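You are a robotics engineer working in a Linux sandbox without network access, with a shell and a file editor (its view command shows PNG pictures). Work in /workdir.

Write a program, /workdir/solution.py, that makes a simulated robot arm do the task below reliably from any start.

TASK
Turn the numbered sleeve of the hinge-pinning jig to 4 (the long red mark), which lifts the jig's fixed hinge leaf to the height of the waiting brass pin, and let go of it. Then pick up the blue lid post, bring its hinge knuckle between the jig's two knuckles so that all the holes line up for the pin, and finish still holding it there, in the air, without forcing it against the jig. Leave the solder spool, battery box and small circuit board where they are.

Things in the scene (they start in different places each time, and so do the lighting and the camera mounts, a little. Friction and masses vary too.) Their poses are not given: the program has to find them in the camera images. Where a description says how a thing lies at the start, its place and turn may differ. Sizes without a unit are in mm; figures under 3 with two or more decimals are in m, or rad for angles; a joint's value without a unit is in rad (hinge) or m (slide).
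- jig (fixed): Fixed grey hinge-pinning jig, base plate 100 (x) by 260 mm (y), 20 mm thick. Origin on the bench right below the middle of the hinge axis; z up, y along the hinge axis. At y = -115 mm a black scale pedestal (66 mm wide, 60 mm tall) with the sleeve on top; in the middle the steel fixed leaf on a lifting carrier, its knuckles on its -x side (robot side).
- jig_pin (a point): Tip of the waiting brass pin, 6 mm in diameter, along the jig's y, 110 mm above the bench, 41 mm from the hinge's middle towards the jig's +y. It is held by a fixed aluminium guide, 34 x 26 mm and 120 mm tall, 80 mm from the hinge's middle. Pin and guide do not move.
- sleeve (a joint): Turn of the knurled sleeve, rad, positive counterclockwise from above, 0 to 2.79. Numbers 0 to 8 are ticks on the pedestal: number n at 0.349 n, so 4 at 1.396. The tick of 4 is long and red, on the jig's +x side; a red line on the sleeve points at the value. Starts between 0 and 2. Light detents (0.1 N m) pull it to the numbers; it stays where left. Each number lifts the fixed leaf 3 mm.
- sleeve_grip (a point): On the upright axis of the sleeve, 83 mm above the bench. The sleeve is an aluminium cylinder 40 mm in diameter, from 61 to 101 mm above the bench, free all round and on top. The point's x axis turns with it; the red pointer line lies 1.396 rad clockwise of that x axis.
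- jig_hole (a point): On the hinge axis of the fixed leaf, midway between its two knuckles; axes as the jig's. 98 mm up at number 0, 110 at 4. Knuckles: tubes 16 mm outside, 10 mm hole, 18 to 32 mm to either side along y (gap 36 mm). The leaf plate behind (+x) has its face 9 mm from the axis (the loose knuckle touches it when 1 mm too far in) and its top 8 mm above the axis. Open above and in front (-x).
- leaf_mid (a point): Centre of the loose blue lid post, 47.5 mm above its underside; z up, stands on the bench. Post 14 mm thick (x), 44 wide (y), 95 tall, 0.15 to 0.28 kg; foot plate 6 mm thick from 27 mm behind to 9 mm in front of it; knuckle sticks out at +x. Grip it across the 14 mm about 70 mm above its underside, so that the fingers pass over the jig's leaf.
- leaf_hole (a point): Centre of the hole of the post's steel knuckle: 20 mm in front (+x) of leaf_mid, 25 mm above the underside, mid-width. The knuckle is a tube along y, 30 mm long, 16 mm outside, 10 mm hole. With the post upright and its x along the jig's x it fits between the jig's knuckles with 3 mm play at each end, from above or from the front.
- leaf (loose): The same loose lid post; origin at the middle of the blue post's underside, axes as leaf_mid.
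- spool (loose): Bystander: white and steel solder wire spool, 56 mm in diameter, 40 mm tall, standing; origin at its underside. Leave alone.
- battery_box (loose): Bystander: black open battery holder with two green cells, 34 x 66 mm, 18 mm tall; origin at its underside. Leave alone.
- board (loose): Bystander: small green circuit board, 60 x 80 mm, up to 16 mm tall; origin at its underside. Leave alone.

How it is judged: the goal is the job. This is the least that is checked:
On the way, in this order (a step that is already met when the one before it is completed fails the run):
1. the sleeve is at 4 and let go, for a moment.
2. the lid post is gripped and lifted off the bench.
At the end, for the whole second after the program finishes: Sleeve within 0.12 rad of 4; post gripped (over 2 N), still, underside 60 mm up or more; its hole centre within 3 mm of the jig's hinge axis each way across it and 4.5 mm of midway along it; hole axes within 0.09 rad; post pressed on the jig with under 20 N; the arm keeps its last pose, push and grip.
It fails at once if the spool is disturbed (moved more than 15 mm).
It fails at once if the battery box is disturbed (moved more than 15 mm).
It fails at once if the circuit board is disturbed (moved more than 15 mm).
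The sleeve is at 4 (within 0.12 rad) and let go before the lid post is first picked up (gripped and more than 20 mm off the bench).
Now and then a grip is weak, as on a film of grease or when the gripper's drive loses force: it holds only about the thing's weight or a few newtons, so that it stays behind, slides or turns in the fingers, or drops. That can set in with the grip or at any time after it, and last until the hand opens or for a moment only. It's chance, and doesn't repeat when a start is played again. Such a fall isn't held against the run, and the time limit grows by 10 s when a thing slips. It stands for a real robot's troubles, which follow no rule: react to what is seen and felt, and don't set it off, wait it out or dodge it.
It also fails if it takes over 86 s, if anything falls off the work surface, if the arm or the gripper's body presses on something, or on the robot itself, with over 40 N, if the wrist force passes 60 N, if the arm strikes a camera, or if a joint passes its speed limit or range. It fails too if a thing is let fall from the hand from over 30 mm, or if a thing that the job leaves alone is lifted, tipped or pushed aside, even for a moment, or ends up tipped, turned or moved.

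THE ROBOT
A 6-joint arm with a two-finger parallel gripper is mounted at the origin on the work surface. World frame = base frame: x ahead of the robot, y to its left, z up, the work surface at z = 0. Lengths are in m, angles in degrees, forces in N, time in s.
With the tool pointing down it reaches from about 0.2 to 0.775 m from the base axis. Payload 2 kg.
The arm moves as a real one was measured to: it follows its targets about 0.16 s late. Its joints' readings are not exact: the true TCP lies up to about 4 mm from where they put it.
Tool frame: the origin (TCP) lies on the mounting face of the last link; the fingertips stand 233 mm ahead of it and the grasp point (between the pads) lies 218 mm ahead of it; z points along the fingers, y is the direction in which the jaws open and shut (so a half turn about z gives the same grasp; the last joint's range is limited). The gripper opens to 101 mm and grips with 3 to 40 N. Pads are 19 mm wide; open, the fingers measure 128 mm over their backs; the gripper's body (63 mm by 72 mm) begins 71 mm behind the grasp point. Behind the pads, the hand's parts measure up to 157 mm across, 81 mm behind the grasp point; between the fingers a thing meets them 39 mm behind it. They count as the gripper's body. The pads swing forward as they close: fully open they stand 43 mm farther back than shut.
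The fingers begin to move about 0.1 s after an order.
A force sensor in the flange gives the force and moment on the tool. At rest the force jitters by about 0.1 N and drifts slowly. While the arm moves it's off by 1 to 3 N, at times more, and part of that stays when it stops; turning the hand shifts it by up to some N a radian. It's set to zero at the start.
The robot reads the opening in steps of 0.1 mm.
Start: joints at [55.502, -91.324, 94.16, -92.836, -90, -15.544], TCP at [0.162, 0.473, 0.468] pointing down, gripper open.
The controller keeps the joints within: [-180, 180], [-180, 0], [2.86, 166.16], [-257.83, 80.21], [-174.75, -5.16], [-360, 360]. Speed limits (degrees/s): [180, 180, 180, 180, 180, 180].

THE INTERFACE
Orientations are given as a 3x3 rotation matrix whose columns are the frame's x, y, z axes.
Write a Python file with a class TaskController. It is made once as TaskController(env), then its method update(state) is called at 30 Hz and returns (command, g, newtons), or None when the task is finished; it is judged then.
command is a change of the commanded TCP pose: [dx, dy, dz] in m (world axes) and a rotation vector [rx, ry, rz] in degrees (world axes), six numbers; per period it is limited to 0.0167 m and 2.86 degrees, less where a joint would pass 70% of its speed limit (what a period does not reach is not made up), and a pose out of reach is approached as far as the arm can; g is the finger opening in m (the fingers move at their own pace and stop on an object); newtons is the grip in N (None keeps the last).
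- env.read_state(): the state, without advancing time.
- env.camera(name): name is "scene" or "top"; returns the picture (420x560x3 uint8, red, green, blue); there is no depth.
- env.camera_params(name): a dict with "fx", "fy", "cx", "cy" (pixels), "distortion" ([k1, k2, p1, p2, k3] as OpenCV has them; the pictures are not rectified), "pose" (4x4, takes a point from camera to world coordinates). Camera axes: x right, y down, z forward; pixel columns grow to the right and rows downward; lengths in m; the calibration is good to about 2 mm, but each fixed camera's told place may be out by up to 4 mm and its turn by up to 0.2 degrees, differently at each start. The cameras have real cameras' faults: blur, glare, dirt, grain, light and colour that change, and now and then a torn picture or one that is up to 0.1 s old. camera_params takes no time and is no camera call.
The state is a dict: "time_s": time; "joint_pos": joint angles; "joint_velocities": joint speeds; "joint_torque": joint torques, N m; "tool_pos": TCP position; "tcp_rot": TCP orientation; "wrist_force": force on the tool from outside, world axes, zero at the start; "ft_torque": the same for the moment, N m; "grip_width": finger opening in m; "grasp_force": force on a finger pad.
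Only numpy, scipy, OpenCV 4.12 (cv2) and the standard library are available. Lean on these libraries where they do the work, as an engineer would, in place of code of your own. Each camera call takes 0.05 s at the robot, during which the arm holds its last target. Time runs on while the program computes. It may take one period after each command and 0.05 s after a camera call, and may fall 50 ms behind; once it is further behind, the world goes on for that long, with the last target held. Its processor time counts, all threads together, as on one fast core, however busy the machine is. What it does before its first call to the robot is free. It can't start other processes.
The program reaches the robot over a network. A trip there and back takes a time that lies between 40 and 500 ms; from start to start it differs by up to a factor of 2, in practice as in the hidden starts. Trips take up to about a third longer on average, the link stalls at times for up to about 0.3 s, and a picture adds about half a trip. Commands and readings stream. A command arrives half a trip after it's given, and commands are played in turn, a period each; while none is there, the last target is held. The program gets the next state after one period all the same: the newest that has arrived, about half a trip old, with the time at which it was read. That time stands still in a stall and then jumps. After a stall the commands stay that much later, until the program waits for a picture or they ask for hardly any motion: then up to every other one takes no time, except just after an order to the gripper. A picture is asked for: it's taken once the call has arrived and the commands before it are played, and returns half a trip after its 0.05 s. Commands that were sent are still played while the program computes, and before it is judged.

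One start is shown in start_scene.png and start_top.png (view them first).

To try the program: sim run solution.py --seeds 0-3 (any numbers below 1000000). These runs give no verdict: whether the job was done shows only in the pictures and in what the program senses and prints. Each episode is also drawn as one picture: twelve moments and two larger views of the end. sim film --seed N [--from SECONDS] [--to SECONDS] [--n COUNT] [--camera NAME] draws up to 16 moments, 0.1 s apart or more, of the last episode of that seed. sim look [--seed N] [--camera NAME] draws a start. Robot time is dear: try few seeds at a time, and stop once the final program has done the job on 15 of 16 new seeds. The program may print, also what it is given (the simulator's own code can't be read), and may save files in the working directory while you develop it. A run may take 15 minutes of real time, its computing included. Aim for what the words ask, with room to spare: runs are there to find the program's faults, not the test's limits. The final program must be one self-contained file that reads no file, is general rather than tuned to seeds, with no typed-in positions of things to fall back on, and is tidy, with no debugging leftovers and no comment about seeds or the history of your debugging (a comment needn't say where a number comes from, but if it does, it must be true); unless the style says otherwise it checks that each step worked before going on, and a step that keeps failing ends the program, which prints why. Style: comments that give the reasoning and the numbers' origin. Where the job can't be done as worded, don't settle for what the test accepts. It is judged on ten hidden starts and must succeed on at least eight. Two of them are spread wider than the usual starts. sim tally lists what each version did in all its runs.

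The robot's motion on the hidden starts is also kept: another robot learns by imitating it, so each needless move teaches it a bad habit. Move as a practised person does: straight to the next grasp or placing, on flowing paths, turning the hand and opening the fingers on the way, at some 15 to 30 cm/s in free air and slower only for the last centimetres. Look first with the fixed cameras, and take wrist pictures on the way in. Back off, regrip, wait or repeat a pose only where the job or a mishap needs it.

View /workdir/start_scene.png

View /workdir/start_top.png

```bash
cd /workdir; ls -la; sim --help; sim run --help; sim look --help; sim film --help; nproc; python3 -V
```

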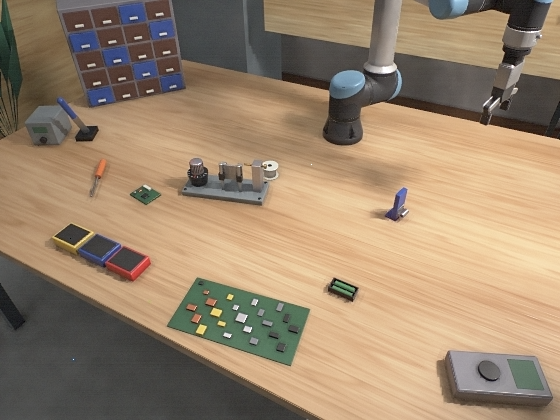

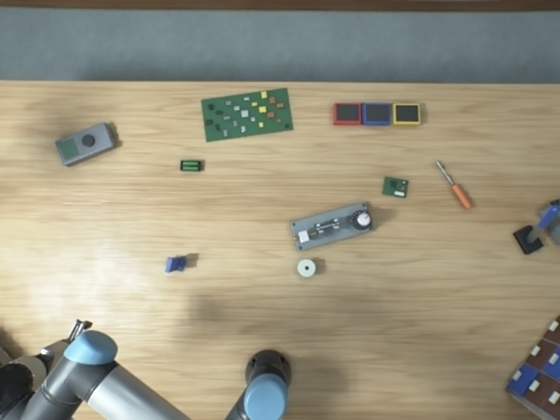

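```text
total 564
drwxr-xr-x  3 agent agent   4096 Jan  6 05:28 .
drwxr-xr-x 23 root  root    4096 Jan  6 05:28 ..
drwxr-xr-x  2 agent agent   4096 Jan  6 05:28 pics
-rw-r--r--  1 agent agent 335148 Jan  1  1970 start_scene.png
-rw-r--r--  1 agent agent 225570 Jan  1  1970 start_top.png
usage: sim [-h] {run,look,film,tally} ...

positional arguments:
  {run,look,film,tally}

options:
  -h, --help            show this help message and exit
usage: sim run [-h] [--seeds SEEDS] [--film] program

positional arguments:
  program

options:
  -h, --help     show this help message and exit
  --seeds SEEDS
  --film
usage: sim look [-h] [--seed SEED] [--camera CAMERA]

options:
  -h, --help       show this help message and exit
  --seed SEED
  --camera CAMERA
usage: sim film [-h] [--seed SEED] [--from START] [--to STOP] [--n N]
                [--camera CAMERA]

options:
  -h, --help       show this help message and exit
  --seed SEED
  --from START
  --to STOP
  --n N
  --camera CAMERA
4
Python 3.13.15
```

```bash
cd /workdir; ls pics; cat > grab.py <<'E'
import numpy as np, cv2, pickle, time, os
class TaskController:
    def __init__(s, env):
        s.env=env
        d={'state':env.read_state()}
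        for c in ('scene','top'):
            d[c+'_p']=env.camera_params(c)
            d[c]=[]
        for i in range(4):
            for c in ('scene','top'):
                d[c].append(env.camera(c)); print(env.read_state()['time_s'])
        os.makedirs('data',exist_ok=True)
        n=len([f for f in os.listdir('data') if f.startswith('g')])
        pickle.dump(d,open(f'data/g{n}.pkl','wb'))
        if n==0: print({k:v for k,v in d.items() if k not in('scene','top')})
    def update(s,st): return None
E
sim run grab.py --seeds 0-7; ls . data pics; sim look --seed 1; python3 -c "import matplotlib; import mujoco"
```

```text
seed 0: ran (3.37 s)
  peaks (forces smoothed over 0.04 s; joint_speed as a share of its limit): {'wrist_N': 0.02, 'joint_speed': 0.0}
  printed:
    0.2
    0.4417
    0.6917
    0.9667
    1.2167
    1.475
    1.725
    2.0
    {'state': {'time_s': 0.0, 'joint_pos': array([ 55.50173406, -91.32374297,  94.16125915, -92.83635155,
           -90.00021046, -15.54617845]), 'joint_velocities': array([ 0.0013252 , -0.0186823 , -0.00891285, -0.04037903, -0.02818055,
            0.00256399]), 'joint_torque': array([ 4.52706895e-02, -2.14996268e+01, -2.25046811e+01, -2.45851825e+00,
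           -1.11448452e-02,  2.19456437e-02]), 'tool_pos': array([0.16239049, 0.47288404, 0.46848207]), 'tcp_rot': array([[ 3.24777369e-01,  9.45790495e-01, -8.48546891e-06],
           [ 9.45790495e-01, -3.24777369e-01, -1.88326271e-05],
           [-2.05676080e-05, -1.90906477e-06, -1.00000000e+00]]), 'wrist_force': array([0., 0., 0.]), 'ft_torque': array([-5.34848325e-05, -7.52548680e-04,  4.55224523e-04]), 'grasp_force': 0.0, 'grip_width': 0.100796}, 'scene_p': {'fx': 429.48499999999996, 'fy': 429.48499999999996, 'cx': 276.805, 'cy': 189.98749999999998, 'distortion': array([0., 0., 0., 0., 0.]), 'pose': array([[-0.52134663,  0.55435345, -0.64876031,  1.30176553],
           [ 0.85332021,  0.3444641 , -0.3913938 ,  0.46114505],
           [ 0.00650413, -0.75765213, -0.6526262 ,  0.86813947],
           [ 0.        ,  0.        ,  0.        ,  1.        ]])}, 'top_p': {'fx': 372.64500000000004, 'fy': 372.64500000000004, 'cx': 279.5, 'cy': 209.5, 'distortion': array([-0.05,  0.06,  0.  ,  0.  ,  0.  ]), 'pose': array([[-0.00592922, -0.996636  ,  0.08174057,  0.44041437],
           [-0.99997991,  0.00572598, -0.00272058, -0.02317744],
           [ 0.00224339, -0.08175506, -0.99664993,  1.22692971],
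           [ 0.        ,  0.        ,  0.        ,  1.        ]])}}
seed 1: ran (3.7 s)
  peaks (forces smoothed over 0.04 s; joint_speed as a share of its limit): {'wrist_N': 0.02, 'joint_speed': 0.0}
  printed:
    0.2083
    0.4833
    0.8
    1.1167
    1.3917
    1.7333
    2.0333
    2.325
seed 2: ran (4.58 s)
  peaks (forces smoothed over 0.04 s; joint_speed as a share of its limit): {'wrist_N': 0.02, 'joint_speed': 0.0}
  printed:
    0.275
    0.7
    1.125
    1.5333
    1.9333
    2.3083
    2.725
    3.15
seed 3: ran (4.36 s)
  peaks (forces smoothed over 0.04 s; joint_speed as a share of its limit): {'wrist_N': 0.02, 'joint_speed': 0.0}
  printed:
    0.2667
    0.6333
    1.0
    1.4083
    1.8
    2.1667
    2.5417
    2.95
seed 4: ran (4.64 s)
  peaks (forces smoothed over 0.04 s; joint_speed as a share of its limit): {'wrist_N': 0.02, 'joint_speed': 0.0}
  printed:
    0.275
    0.7
    1.1167
    1.525
    1.95
    2.3667
    2.8083
    3.2083
seed 5: ran (3.5 s)
  peaks (forces smoothed over 0.04 s; joint_speed as a share of its limit): {'wrist_N': 0.02, 'joint_speed': 0.0}
  printed:
    0.2
    0.4667
    0.725
    1.0083
    1.3
    1.575
    1.8333
    2.125
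seed 6: ran (3.53 s)
  peaks (forces smoothed over 0.04 s; joint_speed as a share of its limit): {'wrist_N': 0.02, 'joint_speed': 0.0}
  printed:
    0.1917
    0.45
    0.7083
    0.95
    1.3667
    1.6333
    1.9
    2.1667
seed 7: ran (3.8 s)
  peaks (forces smoothed over 0.04 s; joint_speed as a share of its limit): {'wrist_N': 0.02, 'joint_speed': 0.0}
  printed:
    0.225
    0.5167
    0.8167
    1.125
    1.5083
    1.8167
    2.1083
    2.4167
8 run
.:
data
grab.py
pics
start_scene.png
start_top.png

data:
g0.pkl
g1.pkl
g2.pkl
g3.pkl
g4.pkl
g5.pkl
g6.pkl
g7.pkl

pics:
picture: /workdir/pics/look_1.png
Traceback (most recent call last):
  File "<string>", line 1, in <module>
    import matplotlib; import mujoco
    ^^^^^^^^^^^^^^^^^
ModuleNotFoundError: No module named 'matplotlib'
```

```bash
cd /workdir; cat > v.py <<'E'
import pickle,numpy as np,cv2
for c in('scene','top'):
    ims=[]
    for i in range(8):
        d=pickle.load(open(f'data/g{i}.pkl','rb'))
        ims.append(d[c][0][...,::-1]); print(c,d[c+'_p']['pose'][:3,3].round(3),d[c+'_p']['pose'][:3,2].round(3),d[c+'_p']['fx'],d['state']['tool_pos'].round(3))
    ims.append(ims[0]*0)
    cv2.imwrite(f'pics/m_{c}.png',np.vstack([np.hstack(ims[k:k+3]) for k in(0,3,6)]))
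E
python3 v.py; python3 -c "
import cv2;print(cv2.imread('pics/look_1.png').shape)"
```

View /workdir/pics/m_scene.png

View /workdir/pics/m_top.png

```text
scene [1.302 0.461 0.868] [-0.649 -0.391 -0.653] 429.48499999999996 [0.162 0.473 0.468]
scene [1.304 0.439 0.832] [-0.667 -0.376 -0.643] 429.48499999999996 [0.162 0.473 0.468]
scene [1.32  0.45  0.857] [-0.652 -0.394 -0.648] 429.48499999999996 [0.162 0.473 0.468]
scene [1.322 0.466 0.856] [-0.649 -0.406 -0.643] 429.48499999999996 [0.162 0.473 0.468]
scene [1.303 0.454 0.861] [-0.654 -0.384 -0.652] 429.48499999999996 [0.162 0.473 0.468]
scene [1.318 0.475 0.855] [-0.668 -0.39  -0.634] 429.48499999999996 [0.162 0.473 0.468]
scene [1.307 0.448 0.855] [-0.651 -0.398 -0.646] 429.48499999999996 [0.162 0.473 0.469]
scene [1.297 0.442 0.83 ] [-0.655 -0.401 -0.64 ] 429.48499999999996 [0.162 0.473 0.468]
top [ 0.44  -0.023  1.227] [ 0.082 -0.003 -0.997] 372.64500000000004 [0.162 0.473 0.468]
top [ 0.425 -0.013  1.25 ] [ 0.091 -0.001 -0.996] 372.64500000000004 [0.162 0.473 0.468]
top [ 0.448 -0.012  1.254] [ 0.057  0.011 -0.998] 372.64500000000004 [0.162 0.473 0.468]
top [0.435 0.005 1.253] [ 0.086 -0.025 -0.996] 372.64500000000004 [0.162 0.473 0.468]
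top [ 0.462 -0.027  1.242] [ 0.065 -0.001 -0.998] 372.64500000000004 [0.162 0.473 0.468]
top [ 0.426 -0.026  1.254] [ 0.095  0.016 -0.995] 372.64500000000004 [0.162 0.473 0.468]
top [ 4.340e-01 -1.000e-03  1.241e+00] [ 0.076 -0.019 -0.997] 372.64500000000004 [0.162 0.473 0.469]
top [ 0.423 -0.022  1.233] [ 0.092  0.017 -0.996] 372.64500000000004 [0.162 0.473 0.468]
(420, 560, 3)
```

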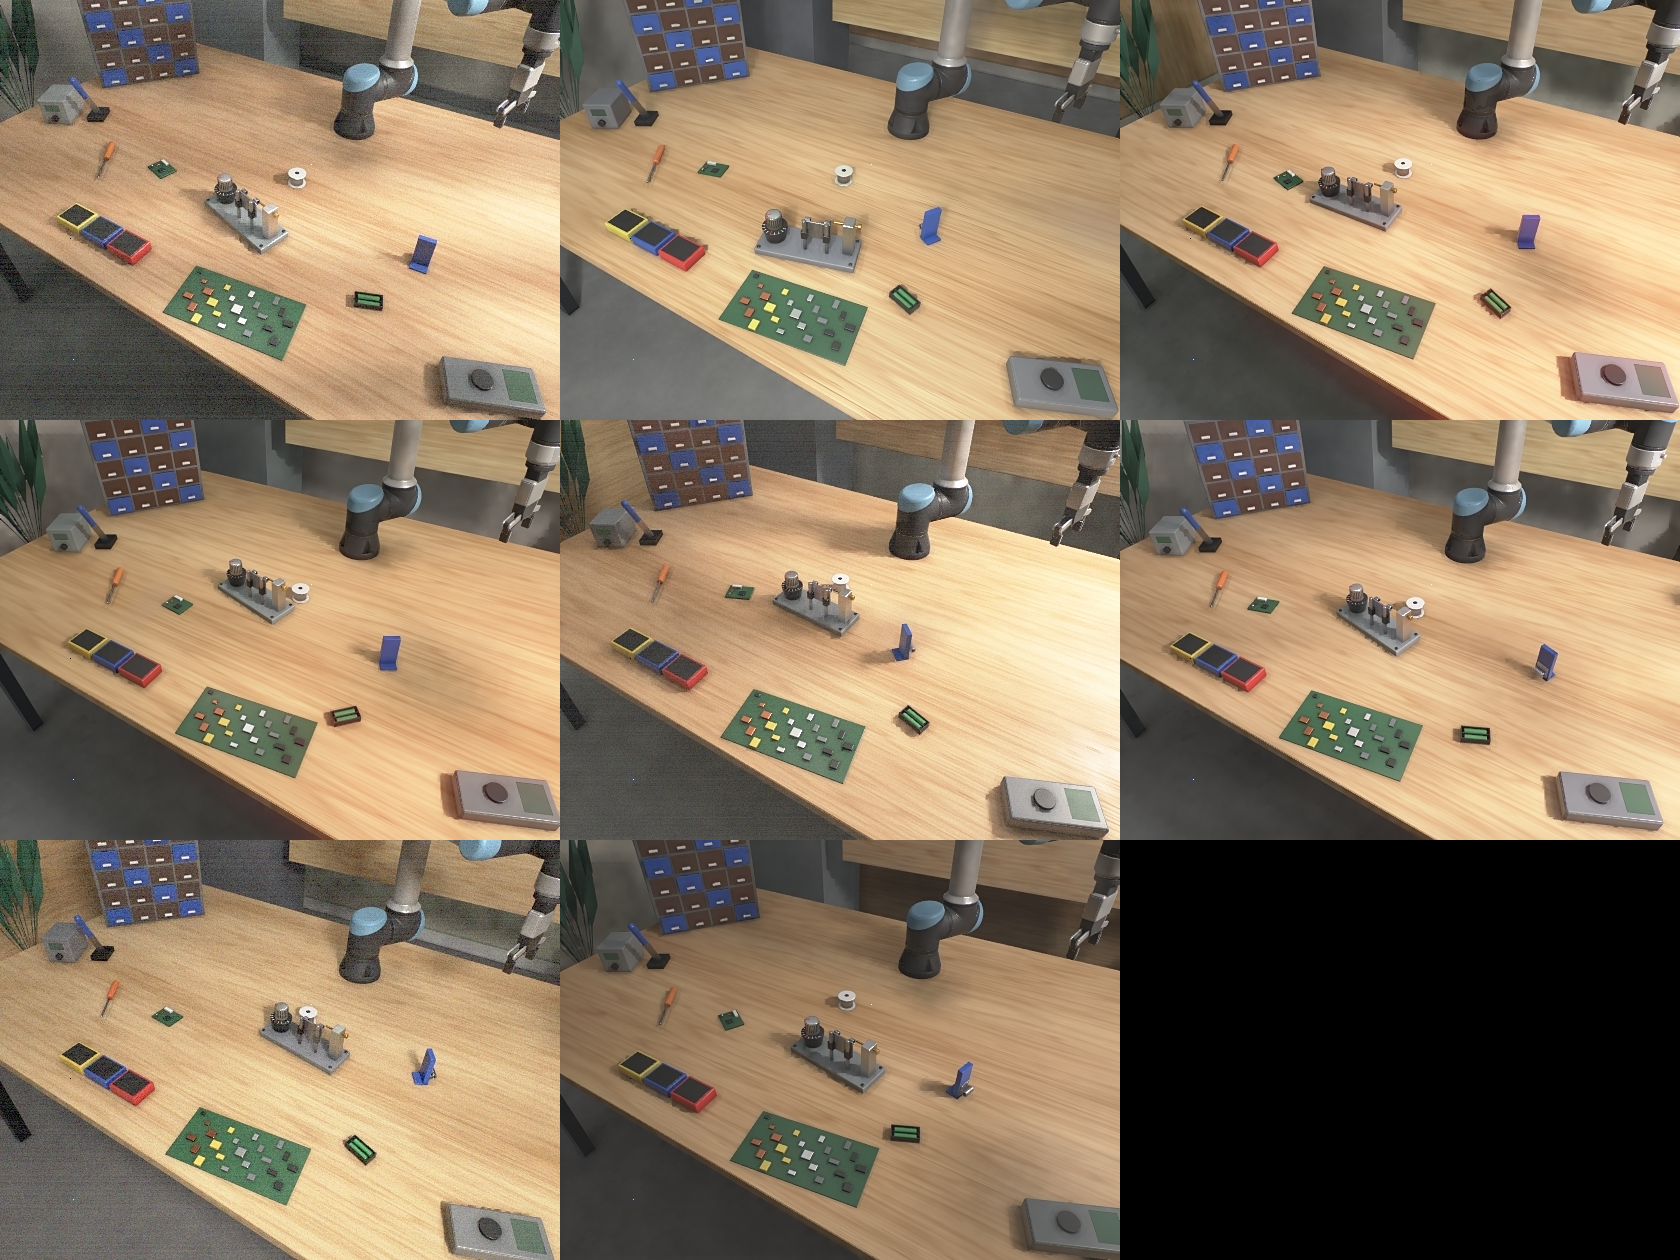

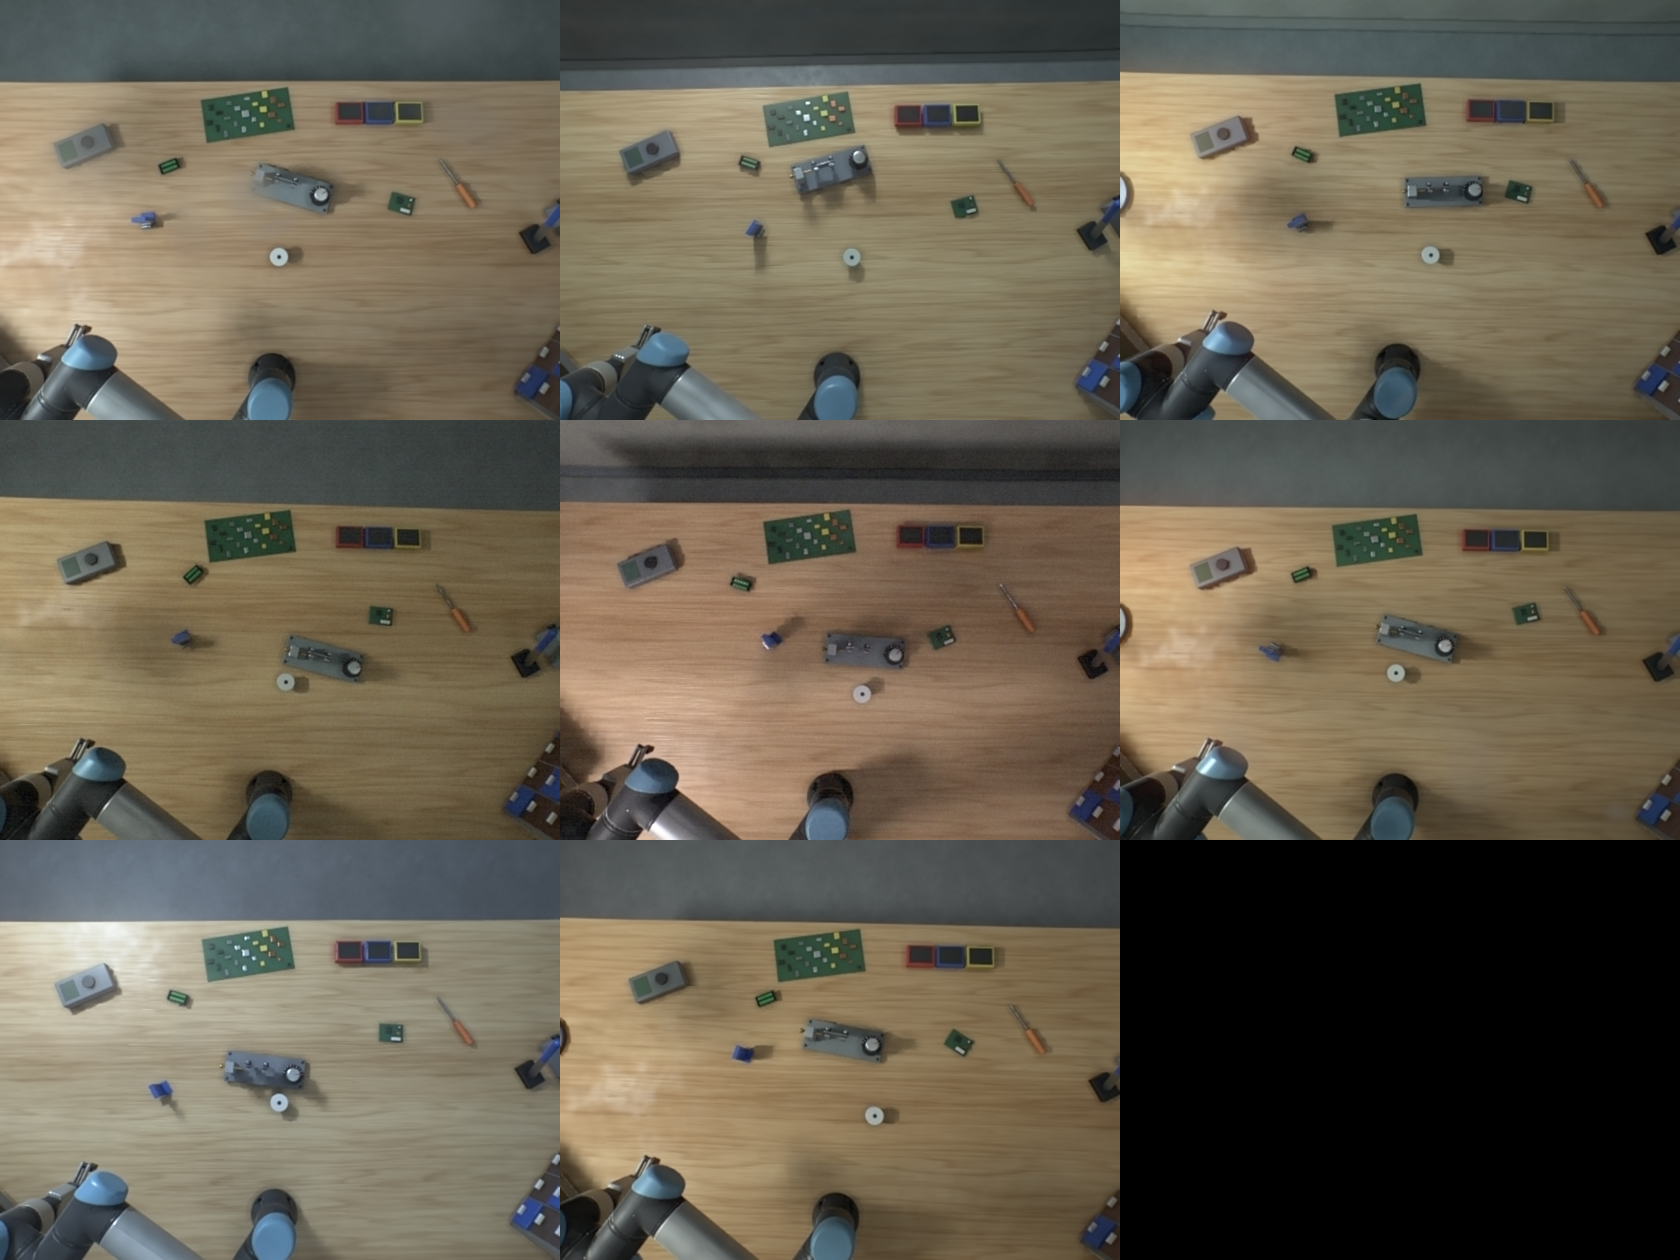

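```bash
cd /workdir; cat > v2.py <<'E'
import pickle,numpy as np,cv2
J={'scene':[(246,210),(248,238),(236,196),(257,168),(256,178),(258,195),(305,195),(278,210)],'top':[(293,187),(272,170),(324,191),(323,238),(305,230),(298,218),(265,230),(284,200)]}
P={'scene':[(423,254),(371,226),(408,231),(390,232),(344,222),(427,243),(426,227),(402,240)],'top':[(145,220),(196,230),(178,222),(182,219),(211,220),(150,232),(160,250),(183,214)]}
for c in J:
  for nm,T,hw,hh,s in(('j',J,58,44,7),('p',P,25,25,8)):
    ims=[]
    for i in range(8):
        d=pickle.load(open(f'data/g{i}.pkl','rb'))
        im=np.mean(d[c],0).astype(np.uint8)[...,::-1];u,v=T[c][i]
        ims.append(cv2.resize(im[v-hh:v+hh,u-hw:u+hw],None,fx=s,fy=s,interpolation=cv2.INTER_CUBIC))
    if nm=='j':
        for h in(0,1): cv2.imwrite(f'pics/z{nm}_{c}{h}.png',np.vstack([np.hstack(ims[k:k+2]) for k in(4*h,4*h+2)]))
    else: cv2.imwrite(f'pics/z{nm}_{c}.png',np.vstack([np.hstack(ims[k:k+4]) for k in(0,4)]))
E
python3 v2.py
```

View /workdir/pics/zj_scene0.png

View /workdir/pics/zj_scene1.png

View /workdir/pics/zj_top0.png

View /workdir/pics/zp_scene.png

View /workdir/pics/zp_top.png

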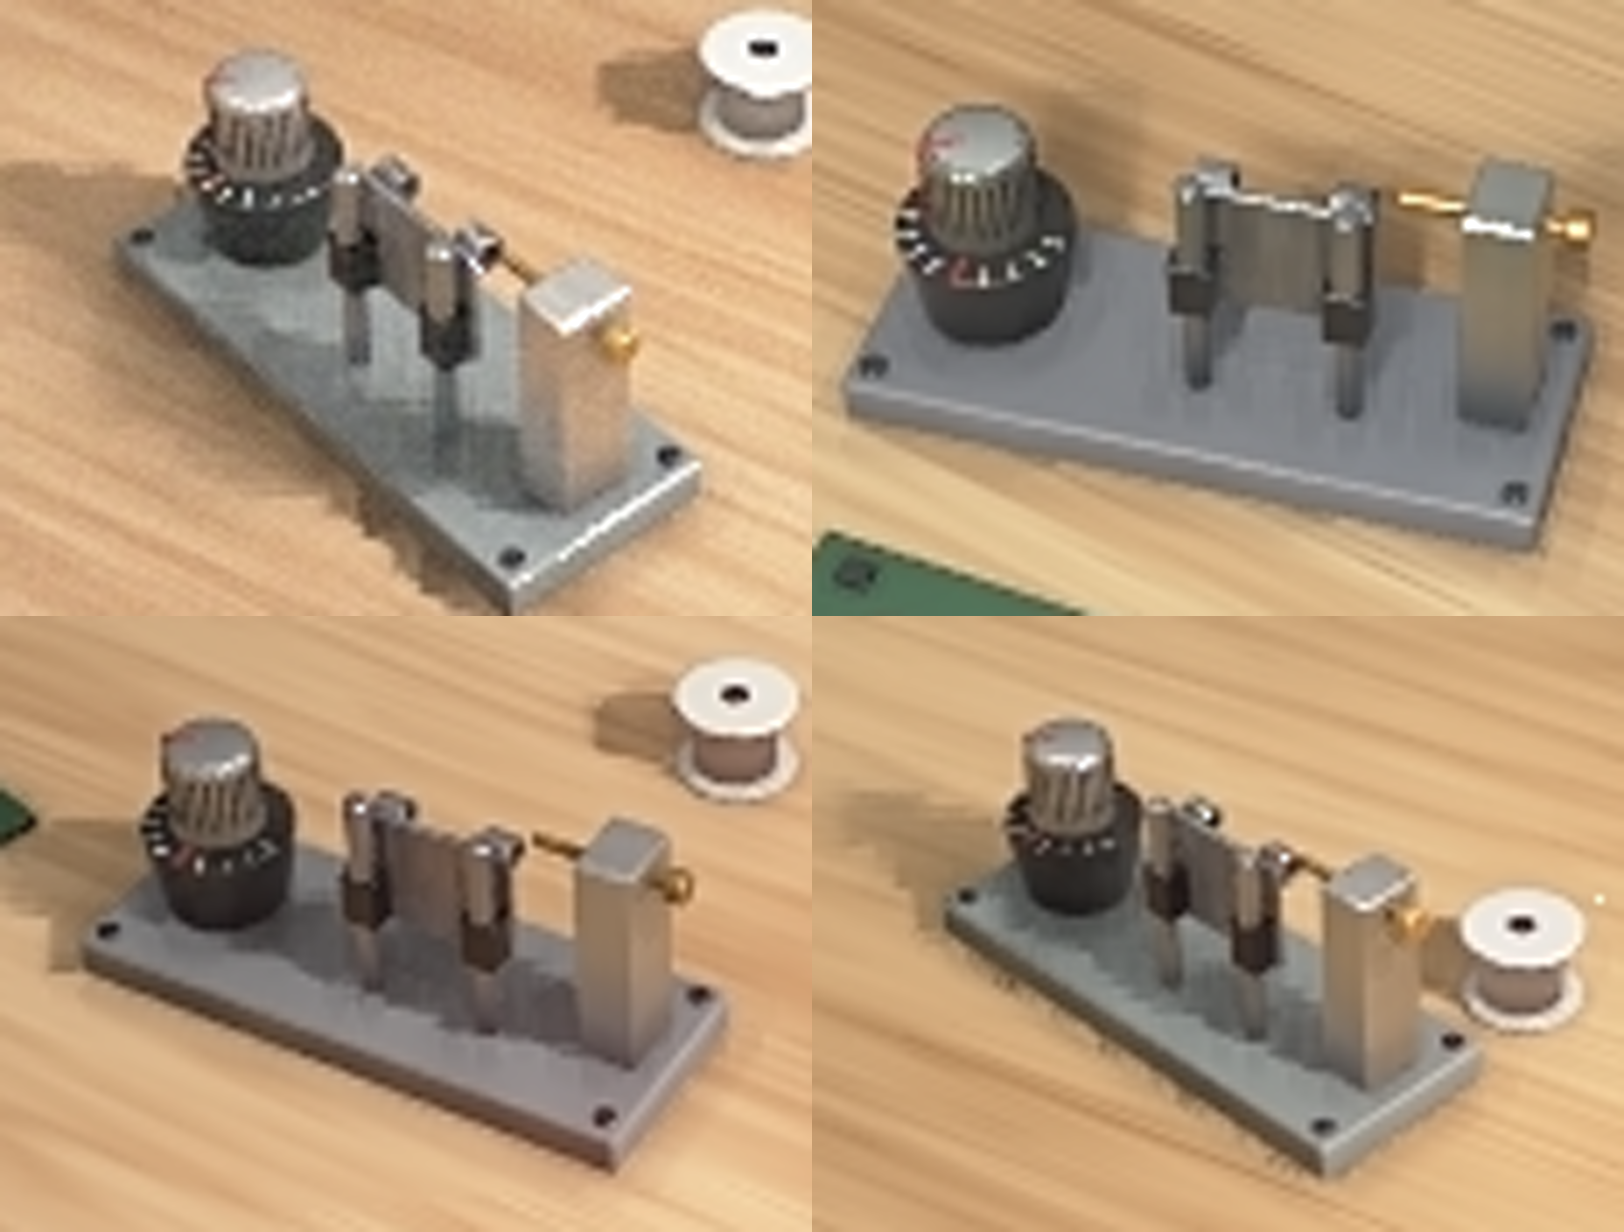

